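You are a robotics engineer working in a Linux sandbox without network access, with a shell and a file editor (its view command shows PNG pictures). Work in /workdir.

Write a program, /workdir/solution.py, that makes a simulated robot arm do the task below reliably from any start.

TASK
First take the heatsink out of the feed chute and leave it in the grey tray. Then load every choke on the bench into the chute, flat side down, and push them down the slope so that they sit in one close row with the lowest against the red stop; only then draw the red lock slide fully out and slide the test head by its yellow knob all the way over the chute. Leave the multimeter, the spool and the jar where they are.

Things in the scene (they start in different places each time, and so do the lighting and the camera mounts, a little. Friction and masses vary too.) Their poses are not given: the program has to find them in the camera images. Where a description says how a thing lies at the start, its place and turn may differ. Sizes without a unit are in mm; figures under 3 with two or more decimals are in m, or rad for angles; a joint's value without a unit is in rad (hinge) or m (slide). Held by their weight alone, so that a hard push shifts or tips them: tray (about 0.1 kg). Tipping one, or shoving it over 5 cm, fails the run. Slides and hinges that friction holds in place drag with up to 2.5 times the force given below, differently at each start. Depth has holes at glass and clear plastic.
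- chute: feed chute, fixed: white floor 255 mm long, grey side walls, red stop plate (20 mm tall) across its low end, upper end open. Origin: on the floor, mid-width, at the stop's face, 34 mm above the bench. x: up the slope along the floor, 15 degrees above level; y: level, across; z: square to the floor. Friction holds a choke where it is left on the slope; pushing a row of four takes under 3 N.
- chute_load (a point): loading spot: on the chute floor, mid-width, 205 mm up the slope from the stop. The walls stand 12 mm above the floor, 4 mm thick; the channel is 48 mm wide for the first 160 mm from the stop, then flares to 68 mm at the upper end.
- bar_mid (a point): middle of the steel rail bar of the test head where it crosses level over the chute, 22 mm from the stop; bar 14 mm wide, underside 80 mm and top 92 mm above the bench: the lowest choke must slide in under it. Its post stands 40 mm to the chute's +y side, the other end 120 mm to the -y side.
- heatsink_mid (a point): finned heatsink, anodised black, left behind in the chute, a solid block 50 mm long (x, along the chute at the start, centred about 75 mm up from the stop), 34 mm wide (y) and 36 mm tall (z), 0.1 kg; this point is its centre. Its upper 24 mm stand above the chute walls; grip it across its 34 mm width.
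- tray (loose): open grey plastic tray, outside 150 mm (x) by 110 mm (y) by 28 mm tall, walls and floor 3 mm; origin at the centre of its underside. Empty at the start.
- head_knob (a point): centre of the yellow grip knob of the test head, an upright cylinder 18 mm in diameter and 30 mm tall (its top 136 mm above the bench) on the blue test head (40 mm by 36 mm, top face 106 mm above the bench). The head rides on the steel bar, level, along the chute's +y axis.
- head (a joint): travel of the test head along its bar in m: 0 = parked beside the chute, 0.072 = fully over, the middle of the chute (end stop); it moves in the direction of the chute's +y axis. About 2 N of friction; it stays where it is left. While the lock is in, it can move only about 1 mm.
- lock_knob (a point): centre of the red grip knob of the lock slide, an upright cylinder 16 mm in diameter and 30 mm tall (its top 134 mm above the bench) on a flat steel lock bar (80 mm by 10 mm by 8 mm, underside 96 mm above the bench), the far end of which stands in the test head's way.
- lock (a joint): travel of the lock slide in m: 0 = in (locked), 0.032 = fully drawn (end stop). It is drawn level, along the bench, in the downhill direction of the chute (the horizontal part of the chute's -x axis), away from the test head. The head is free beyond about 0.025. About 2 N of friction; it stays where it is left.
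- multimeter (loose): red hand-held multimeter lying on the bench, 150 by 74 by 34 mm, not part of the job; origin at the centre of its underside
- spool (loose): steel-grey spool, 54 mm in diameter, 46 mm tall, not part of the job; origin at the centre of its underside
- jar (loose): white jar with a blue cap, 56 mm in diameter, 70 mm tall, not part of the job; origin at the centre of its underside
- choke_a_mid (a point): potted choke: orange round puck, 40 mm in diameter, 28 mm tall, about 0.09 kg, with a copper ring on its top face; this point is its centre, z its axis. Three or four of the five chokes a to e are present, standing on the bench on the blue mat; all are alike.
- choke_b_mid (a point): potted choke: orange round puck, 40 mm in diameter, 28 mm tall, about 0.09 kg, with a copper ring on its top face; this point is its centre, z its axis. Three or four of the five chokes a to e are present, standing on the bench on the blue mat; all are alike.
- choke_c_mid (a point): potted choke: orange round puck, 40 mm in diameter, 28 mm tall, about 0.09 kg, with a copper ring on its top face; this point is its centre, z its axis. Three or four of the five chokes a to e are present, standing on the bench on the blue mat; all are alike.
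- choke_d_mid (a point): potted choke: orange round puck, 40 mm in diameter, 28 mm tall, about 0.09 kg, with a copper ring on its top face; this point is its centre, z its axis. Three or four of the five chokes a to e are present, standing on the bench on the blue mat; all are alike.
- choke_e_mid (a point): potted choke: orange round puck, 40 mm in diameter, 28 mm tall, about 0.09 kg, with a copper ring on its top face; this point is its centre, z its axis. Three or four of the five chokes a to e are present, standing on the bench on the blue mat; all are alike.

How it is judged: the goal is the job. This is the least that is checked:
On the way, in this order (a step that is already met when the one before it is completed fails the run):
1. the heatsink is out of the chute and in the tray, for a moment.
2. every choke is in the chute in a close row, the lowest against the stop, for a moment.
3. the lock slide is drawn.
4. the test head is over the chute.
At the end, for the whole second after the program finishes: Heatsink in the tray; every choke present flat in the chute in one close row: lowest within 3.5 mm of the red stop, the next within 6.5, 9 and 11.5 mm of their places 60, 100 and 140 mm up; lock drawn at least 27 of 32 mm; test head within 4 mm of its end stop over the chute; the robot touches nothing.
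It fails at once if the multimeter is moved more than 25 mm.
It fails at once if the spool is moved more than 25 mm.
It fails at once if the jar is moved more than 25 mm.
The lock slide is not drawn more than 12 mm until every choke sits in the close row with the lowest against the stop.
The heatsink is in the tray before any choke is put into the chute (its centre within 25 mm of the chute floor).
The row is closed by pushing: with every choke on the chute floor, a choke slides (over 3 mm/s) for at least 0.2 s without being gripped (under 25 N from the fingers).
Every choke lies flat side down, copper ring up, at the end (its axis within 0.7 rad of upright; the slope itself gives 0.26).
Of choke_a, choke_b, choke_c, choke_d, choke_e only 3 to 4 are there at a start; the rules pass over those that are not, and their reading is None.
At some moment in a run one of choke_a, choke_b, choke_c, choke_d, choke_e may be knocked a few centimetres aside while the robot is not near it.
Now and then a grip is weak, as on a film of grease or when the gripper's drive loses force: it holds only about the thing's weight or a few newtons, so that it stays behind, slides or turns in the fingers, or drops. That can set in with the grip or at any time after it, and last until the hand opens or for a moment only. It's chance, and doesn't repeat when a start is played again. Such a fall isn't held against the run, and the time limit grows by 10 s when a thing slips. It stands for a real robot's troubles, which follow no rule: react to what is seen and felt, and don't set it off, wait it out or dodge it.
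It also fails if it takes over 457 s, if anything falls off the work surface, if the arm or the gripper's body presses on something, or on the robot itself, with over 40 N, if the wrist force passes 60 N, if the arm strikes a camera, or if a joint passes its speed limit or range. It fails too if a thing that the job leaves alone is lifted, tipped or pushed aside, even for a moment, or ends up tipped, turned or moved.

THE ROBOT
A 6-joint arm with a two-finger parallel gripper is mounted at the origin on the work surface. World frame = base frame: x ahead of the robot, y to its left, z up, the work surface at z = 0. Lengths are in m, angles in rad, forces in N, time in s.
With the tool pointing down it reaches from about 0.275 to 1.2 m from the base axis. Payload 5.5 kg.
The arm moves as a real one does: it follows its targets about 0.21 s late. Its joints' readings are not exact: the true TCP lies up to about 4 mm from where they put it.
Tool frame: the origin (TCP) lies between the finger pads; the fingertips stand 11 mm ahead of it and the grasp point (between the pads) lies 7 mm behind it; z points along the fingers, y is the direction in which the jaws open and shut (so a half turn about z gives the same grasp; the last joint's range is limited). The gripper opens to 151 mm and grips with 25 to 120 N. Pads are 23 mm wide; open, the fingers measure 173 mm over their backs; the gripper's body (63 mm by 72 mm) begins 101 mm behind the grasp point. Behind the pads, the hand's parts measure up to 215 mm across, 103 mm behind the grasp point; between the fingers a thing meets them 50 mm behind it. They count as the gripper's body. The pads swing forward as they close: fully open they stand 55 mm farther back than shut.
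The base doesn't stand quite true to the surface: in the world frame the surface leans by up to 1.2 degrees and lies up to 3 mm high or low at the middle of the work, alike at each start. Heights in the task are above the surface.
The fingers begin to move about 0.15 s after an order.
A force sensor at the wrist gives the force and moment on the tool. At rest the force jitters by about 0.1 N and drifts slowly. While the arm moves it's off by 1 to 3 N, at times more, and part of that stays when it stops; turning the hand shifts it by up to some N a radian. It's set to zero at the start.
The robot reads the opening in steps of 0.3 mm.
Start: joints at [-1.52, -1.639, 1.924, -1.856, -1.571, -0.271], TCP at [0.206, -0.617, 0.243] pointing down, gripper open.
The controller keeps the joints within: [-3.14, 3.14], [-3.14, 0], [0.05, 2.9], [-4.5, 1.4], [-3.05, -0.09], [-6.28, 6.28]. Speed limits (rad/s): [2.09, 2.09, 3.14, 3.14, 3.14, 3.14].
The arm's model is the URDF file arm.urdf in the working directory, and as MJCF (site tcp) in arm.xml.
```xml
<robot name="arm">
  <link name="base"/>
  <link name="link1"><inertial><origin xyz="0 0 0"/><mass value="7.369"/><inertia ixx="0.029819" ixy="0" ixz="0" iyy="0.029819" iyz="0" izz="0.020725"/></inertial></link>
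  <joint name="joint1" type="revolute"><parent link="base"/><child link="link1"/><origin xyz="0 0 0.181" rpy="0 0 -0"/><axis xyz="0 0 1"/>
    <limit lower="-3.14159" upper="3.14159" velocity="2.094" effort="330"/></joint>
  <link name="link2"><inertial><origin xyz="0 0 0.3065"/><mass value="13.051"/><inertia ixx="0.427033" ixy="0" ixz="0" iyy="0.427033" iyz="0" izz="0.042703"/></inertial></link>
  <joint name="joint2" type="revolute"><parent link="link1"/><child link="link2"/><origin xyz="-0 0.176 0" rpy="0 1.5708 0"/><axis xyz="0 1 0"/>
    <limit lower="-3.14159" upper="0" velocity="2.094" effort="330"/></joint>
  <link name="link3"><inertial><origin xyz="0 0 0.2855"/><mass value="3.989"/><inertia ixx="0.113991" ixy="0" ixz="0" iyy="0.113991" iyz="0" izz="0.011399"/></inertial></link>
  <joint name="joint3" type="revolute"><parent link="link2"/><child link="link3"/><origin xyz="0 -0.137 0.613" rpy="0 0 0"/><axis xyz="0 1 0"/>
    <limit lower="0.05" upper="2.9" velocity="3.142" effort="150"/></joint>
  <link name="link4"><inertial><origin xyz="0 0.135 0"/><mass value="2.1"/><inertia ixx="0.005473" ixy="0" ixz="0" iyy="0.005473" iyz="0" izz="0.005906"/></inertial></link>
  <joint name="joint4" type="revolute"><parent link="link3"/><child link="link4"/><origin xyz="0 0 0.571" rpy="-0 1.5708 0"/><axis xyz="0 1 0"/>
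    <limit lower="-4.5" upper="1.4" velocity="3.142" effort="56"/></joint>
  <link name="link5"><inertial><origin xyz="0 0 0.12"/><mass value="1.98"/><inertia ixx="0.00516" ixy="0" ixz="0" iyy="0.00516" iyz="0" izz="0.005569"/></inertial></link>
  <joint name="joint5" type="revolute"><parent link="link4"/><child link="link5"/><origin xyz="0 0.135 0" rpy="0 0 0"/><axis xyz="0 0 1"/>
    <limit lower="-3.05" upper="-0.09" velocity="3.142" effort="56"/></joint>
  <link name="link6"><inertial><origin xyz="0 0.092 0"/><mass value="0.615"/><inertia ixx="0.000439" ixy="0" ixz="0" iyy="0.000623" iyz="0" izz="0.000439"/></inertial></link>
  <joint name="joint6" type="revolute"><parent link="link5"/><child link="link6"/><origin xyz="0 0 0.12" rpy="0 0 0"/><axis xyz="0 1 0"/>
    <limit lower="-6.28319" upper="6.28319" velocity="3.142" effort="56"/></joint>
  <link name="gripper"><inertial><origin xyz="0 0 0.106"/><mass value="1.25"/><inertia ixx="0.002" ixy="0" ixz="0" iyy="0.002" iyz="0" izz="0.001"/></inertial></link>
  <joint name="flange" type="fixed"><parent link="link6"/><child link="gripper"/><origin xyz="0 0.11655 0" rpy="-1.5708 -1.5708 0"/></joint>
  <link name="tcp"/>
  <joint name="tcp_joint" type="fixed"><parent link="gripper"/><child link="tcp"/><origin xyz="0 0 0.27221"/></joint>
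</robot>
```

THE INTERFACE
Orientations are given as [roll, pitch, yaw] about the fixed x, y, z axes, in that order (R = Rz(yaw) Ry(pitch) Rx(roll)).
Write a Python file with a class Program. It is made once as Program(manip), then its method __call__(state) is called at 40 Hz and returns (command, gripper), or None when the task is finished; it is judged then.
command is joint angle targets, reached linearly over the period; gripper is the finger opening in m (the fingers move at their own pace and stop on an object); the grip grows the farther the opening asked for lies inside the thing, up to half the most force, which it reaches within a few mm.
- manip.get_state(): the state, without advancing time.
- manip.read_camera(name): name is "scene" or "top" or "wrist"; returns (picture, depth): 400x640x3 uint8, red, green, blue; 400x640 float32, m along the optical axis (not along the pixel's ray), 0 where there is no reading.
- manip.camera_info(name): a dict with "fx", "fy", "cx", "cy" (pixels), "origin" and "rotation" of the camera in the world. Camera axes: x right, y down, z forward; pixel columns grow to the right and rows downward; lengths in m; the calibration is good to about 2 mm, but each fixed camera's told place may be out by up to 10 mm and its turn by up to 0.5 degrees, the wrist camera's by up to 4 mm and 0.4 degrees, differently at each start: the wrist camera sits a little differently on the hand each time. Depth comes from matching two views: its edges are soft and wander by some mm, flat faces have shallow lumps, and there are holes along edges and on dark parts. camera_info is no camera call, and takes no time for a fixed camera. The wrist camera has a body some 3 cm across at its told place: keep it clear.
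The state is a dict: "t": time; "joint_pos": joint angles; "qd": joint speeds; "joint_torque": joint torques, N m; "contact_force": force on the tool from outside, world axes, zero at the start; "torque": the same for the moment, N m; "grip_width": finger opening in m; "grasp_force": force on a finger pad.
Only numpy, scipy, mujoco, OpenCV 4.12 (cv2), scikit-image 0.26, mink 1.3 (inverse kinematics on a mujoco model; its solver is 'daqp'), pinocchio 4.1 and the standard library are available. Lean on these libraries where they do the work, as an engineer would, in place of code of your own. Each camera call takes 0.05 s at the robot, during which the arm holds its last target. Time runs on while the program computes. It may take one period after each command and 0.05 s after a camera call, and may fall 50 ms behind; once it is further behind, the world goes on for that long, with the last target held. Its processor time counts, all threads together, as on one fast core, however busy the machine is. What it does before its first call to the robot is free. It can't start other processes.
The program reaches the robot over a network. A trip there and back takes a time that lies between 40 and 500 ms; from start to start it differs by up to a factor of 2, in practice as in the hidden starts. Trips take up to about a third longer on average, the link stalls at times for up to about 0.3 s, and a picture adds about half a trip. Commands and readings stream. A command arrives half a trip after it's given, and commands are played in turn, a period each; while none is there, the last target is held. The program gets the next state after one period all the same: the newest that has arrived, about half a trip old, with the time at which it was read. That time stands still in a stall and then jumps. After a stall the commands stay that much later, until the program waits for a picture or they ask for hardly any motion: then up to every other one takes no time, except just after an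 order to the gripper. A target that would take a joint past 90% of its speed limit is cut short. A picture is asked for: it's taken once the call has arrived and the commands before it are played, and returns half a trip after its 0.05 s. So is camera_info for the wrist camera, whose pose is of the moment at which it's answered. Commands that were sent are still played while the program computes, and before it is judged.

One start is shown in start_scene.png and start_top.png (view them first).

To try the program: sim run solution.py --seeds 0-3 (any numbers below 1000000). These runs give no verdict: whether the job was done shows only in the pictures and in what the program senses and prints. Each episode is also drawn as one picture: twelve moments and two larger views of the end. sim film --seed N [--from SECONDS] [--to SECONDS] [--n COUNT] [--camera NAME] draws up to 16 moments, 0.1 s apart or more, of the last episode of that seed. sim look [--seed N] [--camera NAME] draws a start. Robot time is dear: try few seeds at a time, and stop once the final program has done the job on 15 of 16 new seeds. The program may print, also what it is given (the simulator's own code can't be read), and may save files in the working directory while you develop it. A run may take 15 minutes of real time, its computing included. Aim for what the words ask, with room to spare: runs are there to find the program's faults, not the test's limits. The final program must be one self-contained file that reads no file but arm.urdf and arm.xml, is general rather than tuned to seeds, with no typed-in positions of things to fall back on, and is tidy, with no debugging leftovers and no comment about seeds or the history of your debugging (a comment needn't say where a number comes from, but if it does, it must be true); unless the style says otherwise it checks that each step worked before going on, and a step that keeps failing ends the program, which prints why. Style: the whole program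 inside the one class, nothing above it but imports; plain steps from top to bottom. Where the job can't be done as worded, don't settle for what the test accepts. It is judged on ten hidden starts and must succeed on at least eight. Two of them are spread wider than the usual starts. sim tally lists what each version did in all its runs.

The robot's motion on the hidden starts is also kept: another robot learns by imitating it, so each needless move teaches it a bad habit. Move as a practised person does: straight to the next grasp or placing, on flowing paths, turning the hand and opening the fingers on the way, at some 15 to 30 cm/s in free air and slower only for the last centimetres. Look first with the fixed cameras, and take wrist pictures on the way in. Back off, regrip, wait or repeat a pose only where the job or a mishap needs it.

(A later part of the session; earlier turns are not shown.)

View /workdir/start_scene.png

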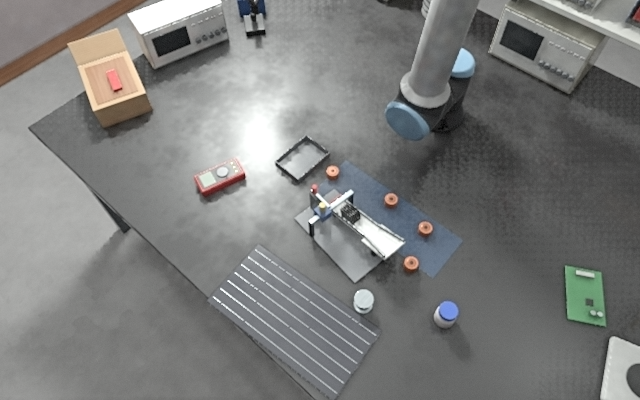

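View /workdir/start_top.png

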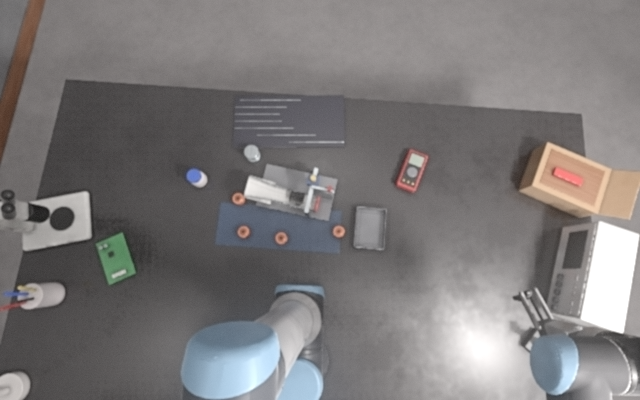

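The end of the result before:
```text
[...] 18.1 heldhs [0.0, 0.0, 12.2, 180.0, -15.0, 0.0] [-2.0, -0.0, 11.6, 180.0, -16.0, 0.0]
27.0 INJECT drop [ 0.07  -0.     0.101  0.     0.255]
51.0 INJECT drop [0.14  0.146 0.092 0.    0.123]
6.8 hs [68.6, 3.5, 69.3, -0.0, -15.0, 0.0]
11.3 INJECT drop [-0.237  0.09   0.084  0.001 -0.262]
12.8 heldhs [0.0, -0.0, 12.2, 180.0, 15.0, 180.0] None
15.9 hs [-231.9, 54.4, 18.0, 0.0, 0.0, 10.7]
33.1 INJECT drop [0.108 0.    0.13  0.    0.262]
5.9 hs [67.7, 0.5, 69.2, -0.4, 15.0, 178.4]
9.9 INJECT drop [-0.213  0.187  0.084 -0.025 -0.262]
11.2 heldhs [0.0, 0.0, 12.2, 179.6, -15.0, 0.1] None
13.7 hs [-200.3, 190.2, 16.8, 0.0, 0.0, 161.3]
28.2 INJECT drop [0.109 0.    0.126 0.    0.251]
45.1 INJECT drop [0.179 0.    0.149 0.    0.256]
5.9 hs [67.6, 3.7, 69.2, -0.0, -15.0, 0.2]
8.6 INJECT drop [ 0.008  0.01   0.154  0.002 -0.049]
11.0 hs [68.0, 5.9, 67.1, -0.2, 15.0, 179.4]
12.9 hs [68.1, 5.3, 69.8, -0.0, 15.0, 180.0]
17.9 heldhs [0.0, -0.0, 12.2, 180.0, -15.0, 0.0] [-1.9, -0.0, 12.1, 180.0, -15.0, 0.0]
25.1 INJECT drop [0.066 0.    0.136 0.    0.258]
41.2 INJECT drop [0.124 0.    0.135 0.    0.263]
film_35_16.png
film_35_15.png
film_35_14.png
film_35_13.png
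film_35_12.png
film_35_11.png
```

```bash
cd /workdir/dev; python -c "
from lg import *
d=load(225109604); print(six(d['attrs']['tray'])); sheet(d,[3,4,5,-3,-2,-1])
for n in glob.glob('dev/logs/22498*.pkl'):
    d=pickle.load(open(n,'rb'))
    if '9.2 INJ' in open(n[:-3]+'txt').read(): trace(d,7.9,9.4,4)
"
```

View /workdir/dev/o.png

```text
[-349.3   47.2    0.     0.     0.   125. ]
7.92 cmd [68.  -2.4 80.7] act [68.  -2.3 80.8] F [0.2 0.4 0.2] g 30.0 36.3 0
8.02 cmd [68.  -2.4 80.9] act [68.  -2.7 81.2] F [-0.7  3.1  8.8] g 30.0 31.6 53
8.11 cmd [68.  -2.4 83.4] act [68.  -2.7 81.2] F [-0.6  3.2  8.9] g 30.0 31.6 53
8.22 cmd [68.  -2.4 90.6] act [68.  -2.7 81.1] F [ 0.7  0.5 -0.8] g 30.0 33.2 21
8.31 cmd [ 68.   -2.5 102.8] act [68.  -2.5 80.8] F [0.3 0.1 0.6] g 30.0 33.8 5
8.42 cmd [ 67.5  -2.6 119.9] act [68.  -2.4 80.8] F [0.4 0.  0.3] g 30.0 33.8 5
8.52 cmd [ 61.9  -2.  139.8] act [68.  -2.3 81. ] F [ 0.4  0.1 -0.7] g 30.0 33.8 4
8.60 cmd [ 46.8  -0.2 155.2] act [68.  -2.3 82.5] F [ 0.3  0.2 -1. ] g 30.0 33.8 4
8.72 cmd [ 23.9   2.5 161.4] act [68.  -2.2 88.3] F [ 0.5  0.2 -1.4] g 30.0 33.8 4
8.82 cmd [ -1.3   5.5 160.6] act [68.  -2.3 98. ] F [ 0.9  0.9 -0.9] g 30.0 33.5 3
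8.92 cmd [-26.7   8.6 157.2] act [ 67.1  -2.5 112.3] F [ 0.4  0.4 -0.2] g 50.0 30.0 0
9.02 cmd [-48.9  11.3 154. ] act [ 62.7  -2.4 129.5] F [ 1.5 -0.2  0.5] g 50.0 30.0 0
9.12 cmd [-61.6  13.  152.1] act [ 51.4  -1.4 145. ] F [ 1.1 -0.2  0.8] g 50.0 30.0 0
9.22 cmd [-64.9  13.5 151.6] act [ 33.3   0.6 154.7] F [0.8 0.4 1.4] g 50.0 30.0 0
9.31 cmd [-65.1  13.5 151.5] act [ 12.9   3.  158. ] F [0.9 0.2 0.6] g 50.0 30.0 0
```

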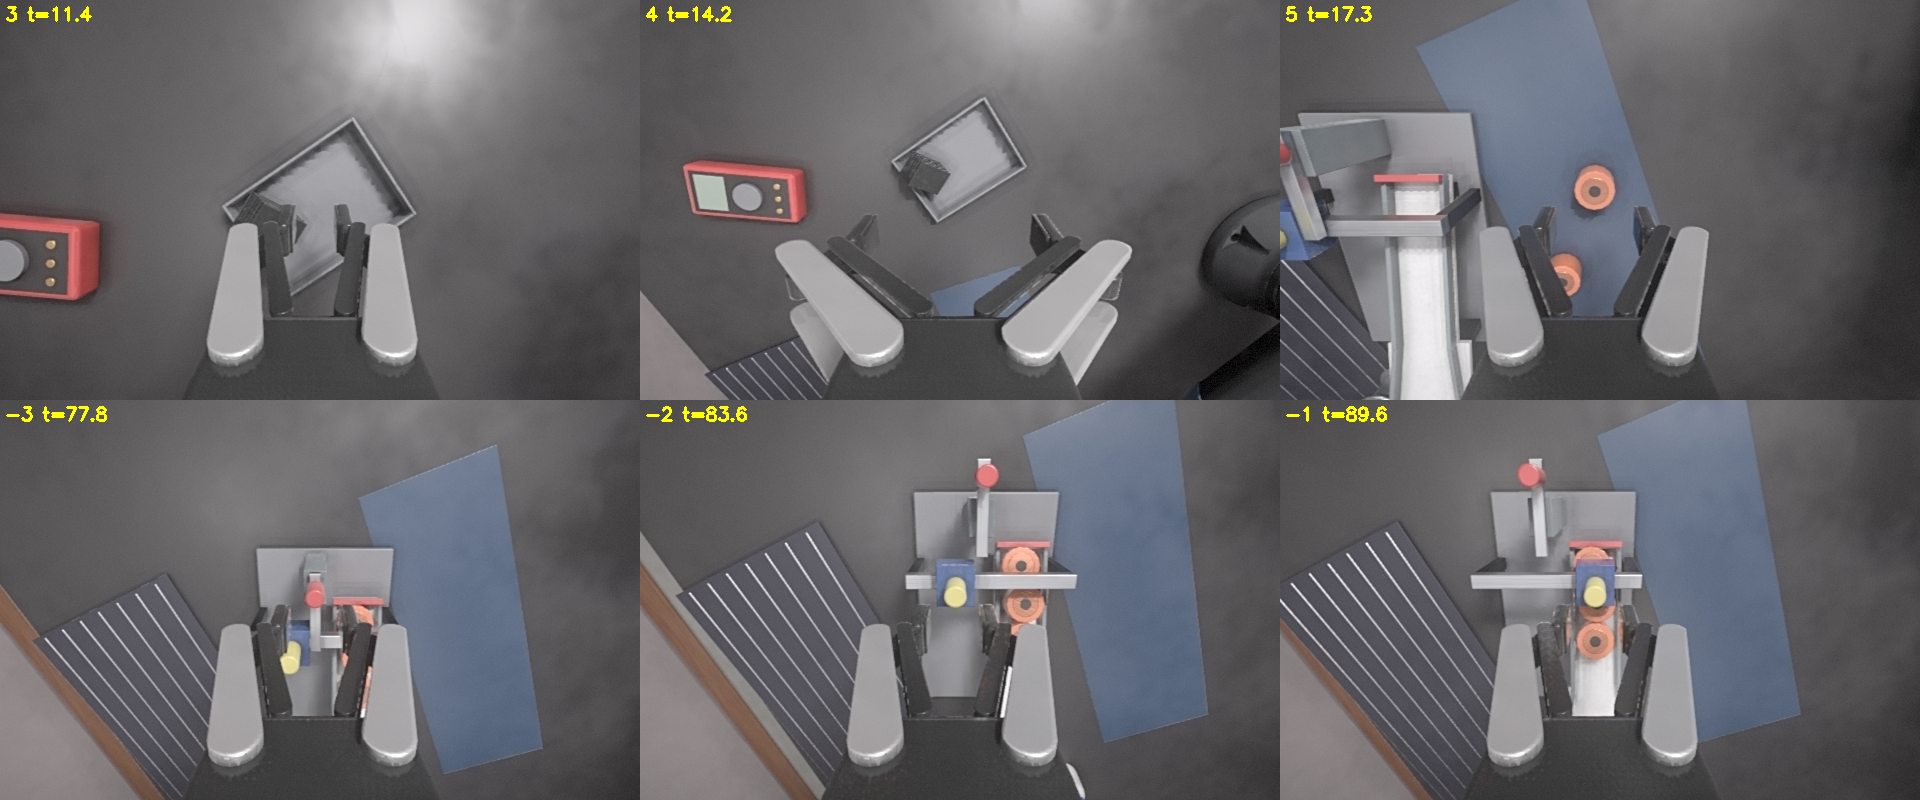

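```bash
cd /workdir; cat > /tmp/e1.py <<'E'
exec(open('/tmp/e.py').read())
between("            if self.loose and self.next_place() +","            elif (yield from self.push_row(None))",'''            last = self.next_place() + self.PITCH * (len(self.loose) - 1)
            if self.loose and (last < self.LAST_PLACE or self.chute_blocked()):
                yield from self.fetch_choke()
            elif self.loose:
                yield from self.push_row(self.FIRST_PLACE + self.PITCH * (len(self.row) - 1))
''')
between("    def next_place(self):","    def fetch_choke",'''    def next_place(self):
        return max([self.FIRST_PLACE] + [self.along_chute(choke) + self.PITCH for choke in self.row])

    def along_chute(self, choke):
        return self.local(self.chute, choke[:3, 3])[0]

    def chute_blocked(self):
        return any(self.over_chute(choke) for choke in self.loose)

''')
rep('''        if (abs(self.turn_in_hand(in_hand)) > 0.55 or self.next_place() > self.LAST_PLACE
                or any(self.over_chute(choke) for choke in self.loose)):''','''        if -in_hand[2, 2] < 0.85 or self.next_place() > self.LAST_PLACE or self.chute_blocked():''')
rep("in_hand, others = self.held_choke(view)","in_hand, others = self.held_choke(view, in_hand)")
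rep("seen, _ = self.held_choke(view)","seen, _ = self.held_choke(view, in_hand)")
between("    def held_choke(","    def note_chokes",'''    def held_choke(self, view, expected):
        """The pose in the hand of the held choke (None if it is gone), and the other chokes."""
        seen = self.find_chokes(view)
        if not self.holding():
            return None, seen
        choke = self.nearest(seen, self.pose[:3], 0.028)
        if choke is None:
            return expected, seen
        return self.local_pose(self.pose, choke), [c for c in seen if c is not choke]

''')
rep('''        if not self.holding() or len(points) < 100:
            return None
''','''        if not self.holding():
            return None
        if len(points) < 100:
            return expected
''')
between("    def push_row(","    def force_along_chute",'''    def push_row(self, place):
        """Pushes the uppermost choke down to a place or, given None, the row up to the stop.

        Tells whether all the chokes then sit in a close row.
        """
        def pusher(middle, height=0.007):
            """The shut fingers just behind a choke whose middle is that far up the chute."""
            tips = self.apply(self.chute, [middle + self.RADIUS + self.HALF_PAD, 0, height])
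            return self.back(np.r_[tips, 0, self.SLOPE], self.tip(0))

        # Go behind the row, shutting the fingers on the way, and see how it lies.
        expected, above = max(map(self.along_chute, self.row)), self.HEIGHT + 0.008
        ready = pusher(expected + 0.008, above)
        if np.linalg.norm(self.pose[:3] - ready[:3]) < 0.06:
            yield from self.move((pusher(expected - 0.02, above), self.NEAR), (ready, self.PUSH), opening=0.0)
        else:
            yield from self.travel(ready, opening=0.0)
        yield from self.wait(lambda: self.state["grip_width"] < 0.02, 2)
        seen = self.find_chokes(self.refit_fixture((yield from self.look()), (1, 2)))
        self.note_chokes(seen)
        if self.chute_blocked() or len(self.row) + len(self.loose) != self.count:
            return False
        top = max(map(self.along_chute, self.row), default=np.inf)
        if abs(top - expected) > 0.02 or place is None and self.loose:
            return False

        # Push, and feel for the stop over the last millimetres.
        closed = self.RADIUS * (2 * len(self.row) - 1)
        end = min(closed + 0.002 if place is None else place, top)
        rest = self.force_along_chute()
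        free = yield from self.move((pusher(top + 0.007, above), self.NEAR), (pusher(top + 0.006), self.NEAR),
                                    (pusher(top), self.SLOW / 2), (pusher(min(end + 0.006, top)), self.PUSH),
                                    (pusher(end), self.SLOW / 3),
                                    until=lambda: self.force_along_chute() - rest > 15)
        if free and place is None:
            yield from self.move((pusher(closed - 0.003), self.CREEP),
                                 until=lambda: self.force_along_chute() - rest > 7)

        # Come away along the chute first: a pad that rose while still pressing would tip the choke.
        clear = self.pose + np.r_[0.014 * self.chute[:3, 0], 0, 0]
        yield from self.move((clear, self.SLOW), (self.back(clear, 0.035), self.NEAR))
        seen = self.find_chokes((yield from self.look()))
        self.row = [self.chute @ self.matrix([end - 2 * self.RADIUS * i, 0, self.HEIGHT / 2])
                    for i in range(len(self.row))]
        self.note_chokes(seen)
        places = sorted(self.along_chute(choke) for choke in seen if self.seated(choke))
        return (len(self.row) == self.count and not self.loose and len(places) >= 2
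                and abs(places[-1] - closed) < 0.0035)

    def row_has_opened(self, view):
        seen = [choke for choke in self.find_chokes(view) if self.seated(choke)]
        self.note_chokes(seen)
        return any(self.along_chute(choke) > self.RADIUS * (2 * self.count - 1) + 0.007 for choke in seen)

''')
rep("- 0.0115 * abs(turn","- self.HALF_PAD * abs(turn")
between("    PERIOD = 0.025","    # Boxes in mm",'''    PERIOD = 0.025
    TRIES = 5
    UP = np.array([0, 0, 1.0])

    FAST, NEAR, PUSH, SLOW, CREEP = 0.26, 0.12, 0.07, 0.05, 0.005     # m/s
    TURN = 1.1                                                        # rad/s
    WIDE, KNOB_OPENING = 0.151, 0.038
    SQUEEZE = 0.004                       # how far inside a thing the fingers are sent
    HALF_PAD = 0.0115
    GAP = 0.0015                          # left under a thing when it is let go

    SLOPE, WALL = np.radians(15), 0.012
    RADIUS, HEIGHT = 0.020, 0.028         # of a choke
    HEATSINK = np.array([0.050, 0.034, 0.036])
    FIRST_PLACE, LAST_PLACE, PITCH = 0.085, 0.228, 0.044     # where chokes are set, up the chute

''')
rep('''        for self.opening in np.linspace(width + 0.004, width - self.SQUEEZE, 8):
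            yield self.command()
        yield from self.wait(lambda: self.state["grasp_force"] > 15''','''        for inside in np.linspace(-0.004, self.SQUEEZE, 8):
            self.opening = width - inside
            yield self.command()
        yield from self.wait(lambda: self.state["grasp_force"] > 3''')
rep("view.brightness < 150","view.brightness < 170")
rep("near < place[2] + 0.008","near < place[2] + 0.011")
rep('''        axis = self.hand(np.r_[0, 0, 0, 0, lean])[:3, :3] @ in_hand[:3, 2]
        spare = self.choke_extent(np.c_[axis, axis, axis], self.chute[:3, 0]) - self.RADIUS''','''        turn = self.hand(np.r_[0, 0, 0, 0, lean])[:3, :3] @ in_hand[:3, :3]
        spare = self.choke_extent(turn, self.chute[:3, 0]) - self.RADIUS''')
save()
E
python /tmp/e1.py; sed -i 's/def held_choke(s,v)/def held_choke(s,v,e)/; s/super().held_choke(v)/super().held_choke(v,e)/' dev/wrap.py; awk 'length>112{print FILENAME": "FNR": "length}' solution.py; sed -n 60,300p solution.py
```

```bash
cd /workdir; sed -n '385,900p' solution.py
```

```text
solution.py: 162: 115
solution.py: 702: 113
solution.py: 894: 114
solution.py: 905: 118
solution.py: 964: 115
solution.py: 986: 114
                           start=np.array([0.022, -0.072, 0.136]), end=np.array([0.022, 0.0, 0.136]))

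    def __init__(self, manip):
        cv2.setNumThreads(1)
        self.manip = manip
        self.arm = mink.Configuration(mujoco.MjModel.from_xml_path("arm.xml"))
        self.sensed = mink.Configuration(self.arm.model)
        self.reach_task = mink.FrameTask("tcp", "site", 1.0, 1.0)
        self.weights = np.hanning(19)[1:-1] / np.hanning(19).sum()
        self.chute = self.matrix([0, 0, 0.034], Rotation.from_euler("y", -self.SLOPE))
        self.opening = self.WIDE
        self.held = None
        self.steps = self.job()

    def __call__(self, state):
        self.state = state
        try:
            return next(self.steps, None)
        except self.Stop as reason:
            print("Stopped:", reason)
            return None

    # ------------------------------------------------------------------ the job

    def job(self):
        self.survey_bench()
        yield from self.clear_heatsink()
        yield from self.load_chokes()
        view = yield from self.look_over_knob(self.LOCK.start)
        view = yield from self.slide(self.LOCK, view, then=self.HEAD.start)
        view = yield from self.slide(self.HEAD, view, then=self.HEAD.end)
        if self.row_has_opened(view):
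            print("The row has come apart; closing it again.")
            yield from self.load_chokes()
        print("Done: heatsink in the tray, %d chokes in a row, test head over." % self.count)

    def survey_bench(self):
        """Finds the fixture, the tray, the chokes and the obstacles with the fixed cameras."""
        shots = {name: self.manip.read_camera(name) for name in ("top", "scene")}
        self.lens = {name: self.manip.camera_info(name) for name in ("top", "scene", "wrist")}
        self.state = self.manip.get_state()
        joints = np.array(self.state["joint_pos"])
        self.arm.update(joints)
        self.recent = deque([joints] * len(self.weights), len(self.weights))
        told = {name: self.matrix(lens["origin"], Rotation.from_euler("xyz", lens["rotation"]))
                for name, lens in self.lens.items()}
        self.mount = np.linalg.inv(self.tcp()) @ told["wrist"]

        # Each fixed camera is placed by its own sight of the fixture.
        self.placed, views = {}, []
        for name, shot in shots.items():
            points = self.view(name, shot, told[name]).points
            points = points[self.in_work_area(points)]
            self.frame = self.find_fixture(points)
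            self.placed[name] = np.linalg.inv(self.frame) @ told[name]
            views.append(self.view(name, shot, self.placed[name]))
        points = views[0].points[self.in_work_area(self.apply(self.frame, views[0].points))]
        self.tray = self.find_tray(points)

        self.loose, self.row = [], []
        self.note_chokes(self.merge(*[self.find_chokes(view) for view in views]))
        self.count = len(self.loose)
        if not 3 <= self.count <= 4:
            raise self.Stop("%d chokes seen on the bench, not three or four" % self.count)

        self.bench = self.thin(points[abs(points[:, 2]) < 0.004], 0.03)
        points = self.thin(points[(points[:, 2] > 0.012) & (points[:, 2] < 0.2)], 0.004)
        points = self.dense(points, 0.009, 4)
        for choke in self.loose:
            points = points[self.choke_gap(self.local(choke, points)) > 0.008]
        x, y, z = self.local(self.chute, points).T
        self.fixed = points[~((x > 0.04) & (x < 0.13) & (abs(y) < 0.03) & (z > 0.008))]

        hand = np.linalg.inv(self.frame) @ self.tcp()
        self.pose = np.r_[hand[:3, 3], np.arctan2(-hand[1, 0], -hand[0, 0]), 0]

    def clear_heatsink(self):
        """Takes the heatsink from wherever it lies to the tray."""
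        yield from self.move((np.array([0.075, 0, 0.19, 0, 0]), self.FAST))
        view = yield from self.look(calibrate=True)
        view = self.refit_fixture(view, range(6))
        heatsink = self.find_heatsink(view, self.apply(self.chute, [0.075, 0, 0.018]), 0.05)
        for _ in range(self.TRIES):
            if heatsink is None:
                raise self.Stop("the heatsink is not to be seen")
            if self.in_tray(heatsink):
                return
            grasp, width, opening = self.plan_heatsink_grasp(heatsink, view)
            if (yield from self.pick(grasp, width, opening)):
                # However it really lay, it reaches no lower than what it lay on.
                lying = np.linalg.inv(self.support(heatsink[:3, 3])) @ heatsink
                spare = np.clip(lying[2, 3] - self.heatsink_extent(lying[:3, :3], self.UP), 0, 0.02)
                self.held.hang = 0.03 + spare
                if (yield from self.put_in_tray(self.local_pose(grasp, heatsink), spare)):
                    return
            print("The heatsink slipped; looking for it.")
            heatsink, view = yield from self.search_heatsink()
        raise self.Stop("the heatsink keeps slipping")

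    def put_in_tray(self, in_hand, spare):
        def goal(in_hand, floor):
            place = self.tray[:3, 3] + (floor + spare) * self.UP
            return self.set_down_pose(in_hand, self.heatsink_extent, place, self.pose[3], self.level_lean(in_hand))

        if not (yield from self.travel(goal(in_hand, 0.003) + self.up(0.05), lift=self.up(0.03))):
            return False
        view = yield from self.look()
        seen = self.held_heatsink(view, in_hand)
        if seen is None:
            return False
        floor = self.ground(view, self.tray[:3, 3], 0.05)
        pose = goal(seen, floor)
        pose[2] = max(pose[2], goal(in_hand, floor)[2])
        return (yield from self.set_down(pose, pose + self.up(0.012)))

    def search_heatsink(self):
        """Looks for a lost heatsink, first from above, then from close by."""
        place = self.pose[:3].copy()
        yield from self.let_go()
        yield from self.travel(np.r_[place[:2], 0.22, 0, 0], opening=0.11)
        view = yield from self.look()
        heatsink = self.find_heatsink(view, place, 0.35)
        for name in ("scene", "top"):
            if heatsink is None:
                heatsink = self.find_heatsink(self.fixed_view(name), place, 0.5)
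        if heatsink is not None and not self.in_tray(heatsink):
            yield from self.travel(np.r_[heatsink[:3, 3] + [0.02, 0, 0.1], 0, 0])
            view = yield from self.look()
            heatsink = self.find_heatsink(view, heatsink[:3, 3], 0.06)
        return heatsink, view

    def load_chokes(self):
        """Sets the chokes down in the chute a little apart, then pushes them together."""
        for _ in range(self.count + 4 * self.TRIES):
            if len(self.loose) + len(self.row) != self.count:
                yield from self.search_chokes()
            last = self.next_place() + self.PITCH * (len(self.loose) - 1)
            if self.loose and (last < self.LAST_PLACE or self.chute_blocked()):
                yield from self.fetch_choke()
            elif self.loose:
                yield from self.push_row(self.FIRST_PLACE + self.PITCH * (len(self.row) - 1))
            elif (yield from self.push_row(None)):
                return
        raise self.Stop("the chokes could not be brought into a close row")

    def next_place(self):
        return max([self.FIRST_PLACE] + [self.along_chute(choke) + self.PITCH for choke in self.row])

    def along_chute(self, choke):
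        return self.local(self.chute, choke[:3, 3])[0]

    def chute_blocked(self):
        return any(self.over_chute(choke) for choke in self.loose)

    def fetch_choke(self):
        """Moves one loose choke: into the chute, or, if it has toppled, nearer to upright."""
        plans = [self.plan_choke_grasp(choke) for choke in self.loose]
        plan = min(plans, key=lambda plan: plan.cost - 10 * self.over_chute(plan.choke)
                   + 3 * np.linalg.norm(plan.grasp[:2] - self.pose[:2]))
        for _ in range(3):
            hover = self.back(plan.grasp, 0.07)
            yield from self.travel(hover, opening=plan.opening)
            view = yield from self.look()
            seen = [c for c in self.find_chokes(view) if self.over_chute(plan.choke) or not self.over_chute(c)]
            self.note_chokes(seen)
            self.forget(plan.choke)
            choke = self.nearest([c for c in seen if not self.seated(c)], plan.choke[:3, 3], 0.09)
            if choke is None:
                return
            plan = self.plan_choke_grasp(choke, view)
            change = abs(self.back(plan.grasp, 0.07) - hover)
            if np.hypot(*change[:2]) < 0.06 and (change[4] < 0.3 and change[3] < 1.6 or choke[2, 2] > 0.95):
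                break
        if plan.room < 0:
            raise self.Stop("a choke lies where the fingers cannot get round it")

        self.forget(plan.choke)
        in_hand = self.local_pose(plan.grasp, plan.choke)
        done = yield from self.pick(plan.grasp, plan.width, plan.opening)
        if done and -in_hand[2, 2] > 0.85 and abs(self.turn_in_hand(in_hand)) < 0.45:
            done = yield from self.put_in_chute(in_hand)
        elif done:
            done = yield from self.put_on_bench(in_hand)
        if not done:
            print("A choke slipped; looking for it.")
            yield from self.let_go()

    def put_in_chute(self, in_hand):
        hover = self.back(self.chute_pose(in_hand), 0.04)
        if not (yield from self.travel(hover, lift=self.back(self.pose, 0.02) - self.pose)):
            return False
        view = self.refit_fixture((yield from self.look()), (1, 2))
        in_hand, others = self.held_choke(view, in_hand)
        self.note_chokes(others)
        if in_hand is None:
            return False
        if -in_hand[2, 2] < 0.85 or self.next_place() > self.LAST_PLACE or self.chute_blocked():
            return (yield from self.put_on_bench(in_hand))
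        goal = self.chute_pose(in_hand)
        if not (yield from self.set_down(goal, goal + np.r_[0.022 * self.chute[:3, 2], 0, 0])):
            return False
        self.row.append(self.chute @ self.matrix([self.next_place(), 0, self.HEIGHT / 2]))
        return True

    def chute_pose(self, in_hand):
        """The hand pose that sets the held choke on the next place, fingertips above the walls."""
        lean = np.clip(self.SLOPE - self.turn_in_hand(in_hand), -0.1, self.SLOPE + 0.05)
        turn = self.hand(np.r_[0, 0, 0, 0, lean])[:3, :3] @ in_hand[:3, :3]
        spare = self.choke_extent(turn, self.chute[:3, 0]) - self.RADIUS
        place = self.apply(self.chute, [self.next_place() + spare, 0, 0])
        return self.set_down_pose(in_hand, self.choke_extent, place, 0, lean,
                                  self.chute[:3, 2], self.WALL)

    def put_on_bench(self, in_hand):
        """Sets the held choke on a free spot, turned as far towards upright as the hand allows."""
        def best_lean(in_hand):
            turn = self.turn_in_hand(in_hand) if abs(in_hand[1, 2]) < 0.7 else 0
            rest = 0 if abs(turn) < 1.05 else np.sign(turn) * np.pi / 2
            return np.clip(rest - turn, -0.85, 0.85)

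        spot, yaw = self.free_spot()
        goal = self.set_down_pose(in_hand, self.choke_extent, spot, yaw, best_lean(in_hand))
        if not (yield from self.travel(goal + self.up(0.04),
                                       lift=self.back(self.pose, 0.02) - self.pose)):
            return False
        view = yield from self.look()
        seen, _ = self.held_choke(view, in_hand)
        if seen is None:
            return False
        if seen[:3, 2] @ in_hand[:3, 2] < 0:
            seen = seen @ np.diag([1.0, -1, -1, 1])
        spot[2] = self.ground(view, spot, 0.08)
        goal = self.set_down_pose(seen, self.choke_extent, spot, yaw, best_lean(seen))
        if not (yield from self.set_down(goal, goal + self.up(0.012))):
            return False
        self.loose.append(self.hand(goal) @ seen)
        return True

    def search_chokes(self):
        """Accounts for every choke, from above and with the fixed cameras."""
        known = self.row + self.loose
```

```text
            yield from self.release(self.KNOB_OPENING)
            view = yield from self.look_over_knob(then)
            top = self.find_knob(view, knob)
            if (knob.end - top) @ way < 0.0025:
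                return view
            print("The %s stopped short; taking it again." % knob.name)
        raise self.Stop("the %s does not reach its end stop" % knob.name)

    def look_over_knob(self, top):
        yield from self.travel(np.r_[top + [0.01, 0, 0.025], 0, 0], opening=self.KNOB_OPENING)
        return (yield from self.look())

    # ------------------------------------------------------------------ gripping

    def pick(self, grasp, width, opening):
        """Goes in along the fingers and grips; tells whether a thing of that width is held."""
        self.opening = opening
        x, y, z = self.local(self.hand(grasp), self.pose[:3])
        lined_up = np.hypot(x, y) < 0.012 and abs(grasp[3:] - self.pose[3:]).max() < 0.15
        yield from self.move((self.back(grasp, -z * (0.6 if lined_up else 0.9)), self.NEAR * 1.3),
                             (self.back(grasp, 0.014), self.NEAR * 1.3), (grasp, self.SLOW))
        yield from self.wait(lambda: self.lag() < 0.012, 1)
        for inside in np.linspace(-0.004, self.SQUEEZE, 8):
            self.opening = width - inside
            yield self.command()
        yield from self.wait(lambda: self.state["grasp_force"] > 3
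                             or self.state["grip_width"] < self.opening + 0.0006, 1.3)
        self.held = SimpleNamespace(width=width, hang=0.02)
        return self.holding() and self.state["grip_width"] < width + 0.01

    def holding(self):
        """Whether something keeps the fingers from the opening asked for."""
        return self.held is not None and (self.state["grasp_force"] > 3
                                          or self.state["grip_width"] > self.opening + 0.0006)

    def set_down(self, goal, above):
        """Lowers the held thing and lets go; tells whether it was held all the way."""
        # With the grip eased to some 20 N, a thing that touches early slides and does not load the wrist.
        eased = self.opening + max(0, self.state["grasp_force"] - 20) / 9000
        yield from self.move((above, self.NEAR * 0.7), (goal, self.SLOW * 0.8), opening=eased)
        yield from self.wait(lambda: self.lag() < 0.008, 1)
        kept = self.holding()
        yield from self.release(self.held.width + 0.016)
        return kept

    def release(self, opening):
        before = self.state["grip_width"]
        self.opening, self.held = opening, None
        yield from self.wait(lambda: self.state["grip_width"] > min(before + 0.002, opening - 0.002), 1.5)

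    def let_go(self):
        if self.held is not None:
            yield from self.release(self.held.width + 0.016)

    def set_down_pose(self, in_hand, extent, place, yaw, lean, normal=UP, rim=0.0):
        """The hand pose that holds a thing just above a place, the fingertips clear of a rim."""
        turn = self.hand(np.r_[0, 0, 0, yaw, lean])[:3, :3]
        height = extent(turn @ in_hand[:3, :3], normal) + self.GAP
        position = place + height * normal - turn @ in_hand[:3, 3]
        tips = position + self.tip(self.held.width) * turn[:, 2]
        lowest = (tips - place) @ normal - self.HALF_PAD * abs(turn[:, 0] @ normal)
        return np.r_[position + max(0, rim + 0.0025 - lowest) * normal, yaw, lean]

    def choke_extent(self, turn, direction):
        along = min(abs(turn[:, 2] @ direction), 1)
        return along * self.HEIGHT / 2 + np.sqrt(1 - along ** 2) * self.RADIUS

    def heatsink_extent(self, turn, direction):
        return abs(direction @ turn) @ self.HEATSINK / 2

    @staticmethod
    def turn_in_hand(in_hand):
        """How far a held thing's z axis leans towards the camera, from pointing at the wrist."""
        return np.arctan2(in_hand[0, 2], -in_hand[2, 2])

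    @staticmethod
    def level_lean(in_hand):
        """The lean at which a held block lies flat."""
        axis = in_hand[:3, np.argmax(abs(in_hand[2, :3]))]
        return float(np.clip(np.arctan(axis[0] / axis[2]), -0.45, 0.45))

    @staticmethod
    def tip(opening):
        """How far the fingertips stand ahead of the TCP; they swing on links 80 mm long."""
        return 0.011 - 0.08 + np.sqrt(0.08 ** 2 - (opening / 2) ** 2)

    def plan_heatsink_grasp(self, heatsink, view):
        """An upright grasp across the narrower level side, or the other if that has no room."""
        upright = np.argmax(abs(heatsink[2, :3]))
        others = self.obstacles(heatsink[:3, 3], view)
        others = others[self.heatsink_gap(self.local(heatsink, others)) > 0.005]
        plans = []
        for side in {0, 1, 2} - {upright}:
            width, jaws = self.HEATSINK[side], heatsink[:3, side]
            yaw = (np.arctan2(jaws[1], jaws[0]) % np.pi) - np.pi / 2
            tips = heatsink[:3, 3] + [0, 0, self.HEATSINK[upright] / 2 - 0.015]
            grasp = self.back(np.r_[tips, yaw, 0], self.tip(width))
            for opening, extra in ((width + 0.022, 0), (width + 0.012, 0.02)):
                room = self.room(grasp, width, opening, others)
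                plans.append((width + extra - 10 * min(room, 0.002), room, grasp, width, opening))
        _, room, *plan = min(plans, key=lambda plan: plan[0])
        if room < -0.003:
            raise self.Stop("the heatsink lies where the fingers cannot get round it")
        return plan

    def plan_choke_grasp(self, choke, view=None):
        """The grasp that has room, needs least turning, and comes nearest to the ring's side."""
        middle, axis = choke[:3, 3], choke[:3, 2]
        others = self.obstacles(middle, view, leave_out=choke)
        others = others[self.choke_gap(self.local(choke, others)) > 0.005]
        yaws = np.radians(np.arange(-180, 180, 15.0))
        if axis[2] < 0.985:
            yaws = np.r_[yaws, np.arctan2(axis[1], axis[0]) - np.sign(axis[1]) * np.array([0, np.pi])]
        yaws, leans = np.reshape(np.meshgrid(yaws, [0, -0.18, 0.18, -0.35, 0.35, -0.78, 0.78]), (2, -1))
        hands = Rotation.from_euler("ZYX", np.c_[np.pi + yaws, leans, np.full(len(yaws), np.pi)])
        x, y, z = hands.inv().apply(axis).T
        turns, by_faces = abs(np.arctan2(x, -z)), abs(y) > 0.98
        costs = 0.5 * abs(yaws) + np.where(by_faces, 16 + 6 * abs(leans), 6 * turns + 12 * abs(y))
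        if view is not None:
            costs += 0.3 * abs(yaws - self.pose[3])
        best = None
        for i in np.argsort(costs):
            if best is not None and costs[i] > best.cost:
                break
            if abs(y[i]) > 0.5 and not by_faces[i]:
                continue
            # The fingertips stop at an upright choke's middle, so that they stay above the chute's walls.
            width = self.HEIGHT if by_faces[i] else 2 * self.RADIUS
            depth = -0.0005 + (0 if by_faces[i] else 0.0045 * min(turns[i] / 0.78, 1))
            grasp = self.back(np.r_[middle, yaws[i], leans[i]], self.tip(width) - depth)
            for opening, extra in ((width + 0.02, 0), (width + 0.01, 0.5)):
                room = self.room(grasp, width, opening, others)
                cost = costs[i] + extra + 250 * max(0, 0.009 - room) + 40 * (room < 0.001)
                if best is None or cost < best.cost:
                    best = SimpleNamespace(choke=choke, grasp=grasp, width=width, opening=opening,
                                           room=room, cost=cost)
        return best

    def free_spot(self):
        """The nearest spot of bare bench, and a yaw, at which the hand can lean both ways."""
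        spots = self.bench * [1, 1, 0]
        world = self.apply(self.frame, spots)
        spots = spots[(abs(np.hypot(*world[:, :2].T) - 0.54) < 0.13) & (abs(world[:, 1]) < 0.45)]
        spots = spots[cKDTree(self.obstacles()[:, :2]).query(spots[:, :2])[0] > 0.08]
        for spot in spots[np.argsort(np.linalg.norm(spots[:, :2] - self.pose[:2], axis=1))]:
            outward = spot - self.local(self.frame, np.zeros(3))
            across = np.arctan2(outward[1], outward[0]) % np.pi - np.pi / 2
            others = self.obstacles(spot)
            for yaw in across + np.array([0, -0.5, 0.5]):
                if all(self.room(np.r_[spot[:2], 0.02, yaw, lean], 0.04, 0.06, others) > 0.018
                       for lean in (-0.8, 0.8)):
                    return spot, yaw
        raise self.Stop("there is no free spot on the bench to turn a choke on")

    def room(self, pose, width, opening, points):
        """How far the hand, open or shut on that width, stays from the points."""
        hand = self.hand(pose)
        wrist = self.apply(self.frame @ hand, [0, 0, -0.389])
        if np.hypot(*wrist[:2]) < 0.27:
            return -1.0
        if len(points) < 3:
            return 0.1
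        half, tip = 500 * opening, 1000 * self.tip(width)
        inside = self.local(hand, points)
        inside[:, 1] = abs(inside[:, 1])
        gaps = self.box_gap(inside, [
            (-12, 12, 500 * width, half + 11, tip - 45, tip),       # pads
            (-14, 14, 0, half + 20, tip - 62, tip - 40),            # inner links
            (-21, 21, 0, half + 35, -150, tip - 58),                # outer links
            (-36, 36, 0, 45, -280, -105),                           # body
            (0, 112, 0, 25, -260, -190),                            # camera
            (-70, 70, 0, 70, -450, -265)])                          # wrist
        return np.partition(gaps, 2)[2]

    def obstacles(self, near=None, view=None, leave_out=None):
        """Points on all that stands on the bench."""
        angles = np.linspace(0, 2 * np.pi, 20, endpoint=False)
        outline = np.vstack([np.c_[self.RADIUS * np.cos(angles), self.RADIUS * np.sin(angles),
                                   np.full(20, z)] for z in (-0.014, 0, 0.014)])
        parts = [self.fixed] + [self.apply(choke, outline) for choke in self.loose + self.row
                                if choke is not leave_out]
        if view is not None:
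            seen = view.points[view.solid & ~view.hand & (view.points[:, 2] > 0.013)]
            parts.append(self.dense(self.thin(seen, 0.003), 0.006, 6))
            parts[0] = self.fixed[np.linalg.norm(self.fixed - near, axis=1) > 0.04]
        points = np.vstack(parts)
        if near is not None:
            distance = np.linalg.norm(points[:, :2] - near[:2], axis=1)
            points = points[(distance < 0.1) | (distance < 0.3) & (points[:, 2] > 0.04)]
        return points

    # ------------------------------------------------------------------ moving

    def travel(self, goal, lift=None, opening=None):
        """Goes to a pose in one arc over what stands between; False if the load is lost."""
        hang = self.held.hang if self.held else 0.0
        if lift is None:
            lift = self.back(self.pose, 0.022 if self.pose[2] < 0.15 else 0) - self.pose
        start, goal = self.pose + lift, goal.copy()
        shares = np.linspace(0, 1, 25)
        path = start + shares[:, None] * (goal - start)
        points = self.obstacles()
        distance = np.linalg.norm(path[:, None, :2] - points[:, :2], axis=2)
        tops = np.where(distance < 0.05, points[:, 2], points[:, 2] - 0.045)
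        spread = 0.085 if max(abs(start[4]), abs(goal[4])) < 0.5 else 0.16
        needed = np.where(distance < spread, tops, 0).max(axis=1) + hang + 0.022
        needed[1:-1] += 0.006
        path[:, 2] = np.maximum(path[:, 2], needed)

        # The arc is the taut line over the needed heights.
        corners = [0]
        while corners[-1] < len(path) - 1:
            i = corners[-1]
            slopes = (path[i + 1:, 2] - path[i, 2]) / (shares[i + 1:] - shares[i])
            corners.append(i + 1 + np.flatnonzero(slopes > slopes.max() - 1e-6)[-1])
        lost = (lambda: not self.holding()) if self.held else None
        return (yield from self.move((start, self.NEAR), *[(path[i], self.FAST) for i in corners],
                                     until=lost, opening=opening))

    def move(self, *legs, until=None, opening=None):
        """Runs through (pose, speed) legs with rounded corners; False if cut short by until.

        A new opening is ordered once the first leg has brought the fingers clear.
        """
        times, poses = [0.0], [self.pose]
        for pose, speed in legs:
            change = pose - poses[-1]
            times.append(times[-1] + 1e-6 + max(np.linalg.norm(change[:3]) / speed,
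                                                abs(change[3]) / self.TURN,
                                                abs(change[4]) / self.TURN * 2))
            poses.append(pose)
        finished = True
        for time in np.arange(self.PERIOD, times[-1] + self.PERIOD, self.PERIOD):
            if until is not None and until():
                finished = False
                break
            if opening is not None and time > min(times[1] + 0.35, times[-1] - self.PERIOD):
                self.opening = opening
            self.pose = np.array([np.interp(time, times, track) for track in np.transpose(poses)])
            self.reach_task.set_target(mink.SE3.from_matrix(self.frame @ self.hand(self.pose)))
            for _ in range(2):
                speeds = mink.solve_ik(self.arm, [self.reach_task], 1.0, "daqp", 1e-9)
                self.arm.integrate_inplace(speeds, 1.0)
            yield self.command()
        return finished

    def command(self):
        """The next command: a moving average of the joint path, so that it never jerks."""
        self.recent.append(self.arm.q)
        return self.weights @ np.array(self.recent), self.opening

    def wait(self, condition, seconds):
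        """Runs the motion out and holds until the condition is met or the time is up."""
        while np.ptp(np.array(self.recent), axis=0).max() > 1e-9:
            yield self.command()
        for _ in range(int(seconds / self.PERIOD)):
            if condition():
                return
            yield self.command()

    def tcp(self):
        self.sensed.update(np.array(self.state["joint_pos"]))
        return self.sensed.get_transform_frame_to_world("tcp", "site").as_matrix()

    def lag(self):
        target = self.arm.get_transform_frame_to_world("tcp", "site").translation()
        return np.linalg.norm(target - self.tcp()[:3, 3])

    # ------------------------------------------------------------------ seeing

    def look(self, calibrate=False):
        """Takes a wrist picture as the arm comes to rest."""
        yield from self.wait(lambda: self.lag() < 0.003, 2)
        shot = self.manip.read_camera("wrist")
        self.state = self.manip.get_state()
        if calibrate:
            self.calibrate_wrist(self.view("wrist", shot, self.mount).points)
        hand = np.linalg.inv(self.frame) @ self.tcp()
        view = self.view("wrist", shot, hand @ self.mount)
        x, y, z = self.local(hand, view.points).T
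        width = self.state["grip_width"]
        tip = self.tip(width)
        view.hand = (z < tip - 0.035) & (abs(x) < 0.06) & (abs(y) < width / 2 + 0.05)
        view.hand |= (z < tip + 0.012) & (abs(x) < 0.018) & (abs(abs(y) - width / 2 - 0.007) < 0.008)
        return view

    def fixed_view(self, name):
        return self.view(name, self.manip.read_camera(name), self.placed[name])

    def view(self, name, shot, camera):
        """A picture as points, each marked whether it lies on a face and whether it is orange."""
        picture, depth = shot
        lens = self.lens[name]
        rows, columns = np.nonzero(depth)
        z = depth[rows, columns]
        rays = np.c_[(columns - lens["cx"]) / lens["fx"], (rows - lens["cy"]) / lens["fy"], np.ones(len(z))]
        filled = np.where(depth > 0, depth, cv2.medianBlur(depth, 3))
        steps = cv2.morphologyEx(filled, cv2.MORPH_GRADIENT, np.ones((3, 3), np.uint8))
        hsv = cv2.cvtColor(picture, cv2.COLOR_RGB2HSV)
        orange = cv2.inRange(hsv, (4, 50, 60), (18, 255, 255))
        return SimpleNamespace(
            points=self.apply(camera, rays * z[:, None]), area=(z / lens["fx"]) ** 2,
            solid=steps[rows, columns] < 0.04 * z, orange=orange[rows, columns] > 0,
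            brightness=hsv[rows, columns, 2], hand=np.zeros(len(z), bool),
            eye=camera[:3, 3], close=name == "wrist")

    def calibrate_wrist(self, points):
        """Shifts the wrist camera so that the wide-open hand is seen where it is."""
        points = points[(points[:, 2] < -0.04) & (abs(points[:, 0]) < 0.04)]
        shift = np.zeros(3)
        for _ in range(3):
            x, y, z = (points + shift).T
            errors = []
            for side in (-1, 1):
                link = (abs(side * y - 0.06) < 0.015) & (x > 0.013) & (z < -0.105)
                face = np.median(x[link])
                link &= abs(x - face) < 0.002
                pad = (abs(side * y - 0.076) < 0.006) & (abs(z + 0.066) < 0.011) & (abs(x - face + 0.02) < 0.008)
                errors.append([face - 0.0202, np.median(y[pad]), np.median(z[link]) + 0.126])
            shift -= np.mean(errors, axis=0)
        if not np.linalg.norm(shift) < 0.01:
            raise self.Stop("the wrist camera does not show the hand where it should be")
        self.mount[:3, 3] += shift

    @staticmethod
    def in_work_area(world):
        x, y, z = world.T
        return (np.hypot(x, y) > 0.22) & (x > 0.12) & (x < 1.0) & (abs(y) < 0.65) & (abs(z - 0.08) < 0.12)

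    def find_fixture(self, points):
        """Matches the fixture's heights over the bench plane, then fits its surfaces."""
        bench = self.matrix(np.median(points[::20], axis=0))
        bench = self.fit(points[::40], lambda p: p[:, 2], bench, (2, 3, 4), 0.004)[0]

        x, y = np.mgrid[-0.07:0.27:0.012, -0.13:0.06:0.012].reshape(2, -1)
        z = (0.034 + x * np.tan(self.SLOPE)) * ((x > 0) & (x < 0.246) & (abs(y) < 0.032))
        for x0, x1, y0, y1, _, top in np.array(self.LEVEL_PARTS) / 1000:
            z = np.maximum(z, top * ((x > x0) & (x < x1) & (y > y0) & (y < y1)))
        frame = bench @ self.match(self.local(bench, points), np.c_[x, y, z], self.HEAD.start[:2],
                                   (0.1, 0.15))
        for scale in (0.012, 0.006, 0.003):
            frame, share = self.fit_fixture(points, frame, range(6), scale, 900)
        if share < 0.6:
            raise self.Stop("the chute is not to be seen")
        return frame

    def fit_fixture(self, points, frame, free, scale, most):
        x, y, z = self.local(frame, points).T
        around = (x > -0.1) & (x < 0.3) & (y > -0.16) & (y < 0.09)
        around &= ~((x > 0.035) & (x < 0.11) & (abs(y) < 0.02) & (z > 0.04))
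        high, low = points[around & (z > 0.03)], points[around & (z < 0.015)]
        chosen = np.vstack([high[::len(high) // most + 1], low[::4 * len(low) // most + 1]])
        return self.fit(chosen, self.fixture_gap, frame, free, scale)

    def refit_fixture(self, view, free):
        """Moves the fixture frame onto the fixture as the wrist camera sees it."""
        points = view.points[view.solid & ~view.hand & ~view.orange]
        change = np.eye(4)
        if len(free) == 6:
            for scale in (0.01, 0.004):
                change = self.fit_fixture(points, change, free, scale, 600)[0]
        change, share = self.fit_fixture(points, change, free, 0.0012, 2000)
        if share < 0.5:
            raise self.Stop("the wrist camera does not show the chute")
        self.frame = self.frame @ change
        self.pose = np.r_[self.local(change, self.pose[:3]), self.pose[3:]]
        view.points, view.eye = self.local(change, view.points), self.local(change, view.eye)
        return view

    def find_tray(self, points):
        """Matches a thin rim with low ground on both sides of it."""
        t = np.linspace(-0.85, 0.85, 7)
        square = np.vstack([np.c_[t, t * 0 + side] for side in (-1, 1)])
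        square = np.vstack([square, square[:, ::-1]])
        pattern = np.vstack([np.c_[square * (np.array([0.0735, 0.0535]) + outward), np.full(len(square), z)]
                             for outward, z in ((0, 0.02), (-0.014, 0.003), (0.012, 0))])
        tray = self.match(points * [1, 1, 0] + np.clip(points, None, 0.02) * [0, 0, 1], pattern,
                          (0, 0.0535), (0.011, 0.021))
        x, y, z = self.local(tray, points).T
        edge = np.maximum(abs(x) - 0.0735, abs(y) - 0.0535)
        if np.percentile(z[abs(edge) < 0.004], 70) < np.median(z[edge < -0.015]) + 0.005:
            raise self.Stop("the tray is not to be seen")
        return tray

    @staticmethod
    def ground(view, place, radius):
        """The height of the level ground seen round a place."""
        near = view.points[np.linalg.norm(view.points - place, axis=1) < radius, 2]
        near = near[near < place[2] + 0.011]
        return np.median(near) if len(near) > 50 else place[2] + 0.002

    def in_tray(self, thing):
        x, y, z = self.local(self.tray, thing[:3, 3])
        return abs(x) < 0.06 and abs(y) < 0.04 and z < 0.031

    def match(self, points, pattern, anchor, heights):
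        """The level pose at which a pattern of points best matches the heights seen.

        The pattern's anchor is tried, at every turn, wherever the height is in the given range.
        """
        cell = 0.005
        corner = points[:, :2].min(axis=0) - 0.35
        cells = np.round((points[:, :2] - corner) / cell).astype(int)
        shape = cells.max(axis=0) + 70
        image = np.full(shape, -1, np.float32)
        np.maximum.at(image, tuple(cells.T), points[:, 2].astype(np.float32))
        image = np.where(image > -1, image, cv2.dilate(image, None)).clip(0).ravel()
        starts = np.flatnonzero((image > heights[0]) & (image < heights[1]))
        if len(starts) == 0:
            raise self.Stop("the fixed cameras show an empty bench")
        found = []
        for yaw in np.radians(np.arange(0, 360, 5)):
            turn = np.array([[np.cos(yaw), np.sin(yaw)], [-np.sin(yaw), np.cos(yaw)]])
            offsets = np.round((pattern[:, :2] - anchor) @ turn / cell).astype(int) @ [shape[1], 1]
            errors = abs(image[starts[:, None] + offsets] - pattern[:, 2].astype(np.float32)).sum(axis=1)
            place = corner + np.multiply(np.unravel_index(starts[errors.argmin()], shape), cell)
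            found.append((errors.min(), yaw, place - anchor @ turn))
        _, yaw, place = min(found)
        return self.matrix(np.r_[place, 0], Rotation.from_euler("z", yaw))

    def find_heatsink(self, view, near, radius):
        """Fits the block to the largest lump near a place that is neither fixture nor known."""
        points = view.points[~view.hand & ~view.orange & (view.brightness < 170)]
        points = points[(np.linalg.norm(points[:, :2] - near[:2], axis=1) < radius)
                        & (points[:, 2] > 0.016) & (points[:, 2] < 0.15)]
        points = self.thin(points, 0.002)
        points = points[self.fixture_gap(points) > 0.006]
        in_channel = (abs(points[:, 1]) < 0.024) & (abs(points[:, 0] - 0.13) < 0.095)
        known = self.obstacles()
        beside = cKDTree(known[:, :2]).query(points[:, :2], 12, distance_upper_bound=0.012)[1]
        points = points[in_channel | (points[:, 2] > np.r_[known[:, 2], 0][beside].max(axis=1) + 0.008)]
        points = self.dense(points, 0.007, 8)
        if len(points) < 40:
            return None
        sizes = cKDTree(points[:, :2]).query_ball_point(points[:, :2], 0.02, return_length=True)
        points = points[np.linalg.norm(points[:, :2] - points[np.argmax(sizes), :2], axis=1) < 0.045]
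        support = self.support(np.median(points, axis=0))
        points = self.local(support, points)
        top = np.percentile(points[:, 2], 92)
        upper = points[points[:, 2] > top - 0.012, :2]
        middle, size, angle = cv2.minAreaRect((upper * 1000).astype(np.float32))
        if min(size) < 20:
            return None
        on_end = max(size) < 45 and top > 0.044
        turn = Rotation.from_euler("yz", [90 * on_end, angle + 90 * (size[0] < size[1])], degrees=True)
        drop = self.heatsink_extent(turn.as_matrix(), self.UP)
        return support @ self.matrix(np.r_[np.divide(middle, 1000), top - drop], turn)

    def support(self, place):
        """The frame of what lies under a place: the chute's floor or the bench."""
        return self.chute if abs(place[1]) < 0.024 and 0 < place[0] < 0.25 else np.eye(4)

    def held_heatsink(self, view, expected):
        """The heatsink's pose in the hand, or None if it is gone."""
        def gap(inside):
            # Points down between the fins count for little.
            gaps = self.heatsink_gap(inside)
            return np.where(gaps > 0, gaps, 0.35 * gaps)

        x, y, z = self.local(self.hand(self.pose), view.points).T
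        between = (abs(y) < self.held.width / 2 - 0.002) & (abs(x) < 0.045) & (abs(z - 0.005) < 0.04)
        points = self.dense(np.c_[x, y, z][between], 0.004, 12)
        if not self.holding():
            return None
        if len(points) < 100:
            return expected
        jaws = np.argmax(abs(expected[1, :3]))
        free = [axis for axis in range(3) if axis != jaws] + [3 + jaws]
        for scale in (0.006, 0.002):
            expected = self.fit(points[::len(points) // 600 + 1], gap, expected, free, scale)[0]
        return expected

    def find_chokes(self, view):
        """Fits a puck to each orange patch; its z axis points to the side with the ring."""
        keep = view.orange & ~view.hand & (view.points[:, 2] > 0.011) & (view.points[:, 2] < 0.16)
        points, areas = view.points[keep], view.area[keep]
        inside = self.in_work_area(self.apply(self.frame, points))
        points, areas = points[inside], areas[inside]
        others = view.points[~view.orange & ~view.hand & (view.points[:, 2] > 0.015)]
        chokes = []
        while areas.sum() > 3e-4:
            seeds = points[::len(points) // 200 + 1]
            covered = cKDTree(points).query_ball_point(seeds, 0.019, return_length=True) * np.median(areas)
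            if covered.max() < 3e-4:
                break
            seed = seeds[np.argmax(covered)]
            patch = np.linalg.norm(points - seed, axis=1) < 0.027
            choke, share = self.fit_choke(points[patch], seed, view)
            x, y, z = (others[abs(others[:, 0] - seed[0]) < 0.05] - choke[:3, 3]).T
            around = abs(np.hypot(x, y) - 0.03) < 0.005
            embedded = np.sum(around & (abs(z - 0.012) < 0.007)) * areas[patch].mean() > 0.8 * covered.max()
            glimpsed = choke[2, 2] < 0.9 and areas[patch].sum() < 8e-4
            if share > 0.6 and not (embedded or glimpsed) and self.nearest(chokes, choke[:3, 3], 0.024) is None:
                chokes.append(choke)
                patch = self.choke_gap(self.local(choke, points)) < (0.003 if view.close else 0.008)
            patch |= np.linalg.norm(points - seed, axis=1) < 0.012
            points, areas = points[~patch], areas[~patch]
        return chokes

    def fit_choke(self, points, seed, view):
        points = points[::len(points) // 350 + 1]
        top = np.percentile(points[:, 2], 75)
        middle = points[points[:, 2] > top - 0.006, :2].mean(axis=0)
        upright = self.matrix(np.r_[middle, top - self.HEIGHT / 2])
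        if not view.close:
            return upright, 1.0
        choke, share = self.fit(points, self.choke_gap, upright, range(5), 0.0012)
        if share < 0.85:
            for yaw in np.radians([0, 45, 90, 135]):
                lying = self.matrix(np.r_[middle, top - self.RADIUS], Rotation.from_euler("yz", [np.pi / 2, yaw]))
                lying = self.fit(points, self.choke_gap, lying, range(5), 0.003)[0]
                lying, other = self.fit(points, self.choke_gap, lying, range(5), 0.0012)
                lowest = lying[2, 3] - self.choke_extent(lying[:3, :3], self.UP)
                if other > share + 0.04 and lowest > -0.005:
                    choke, share = lying, other
```

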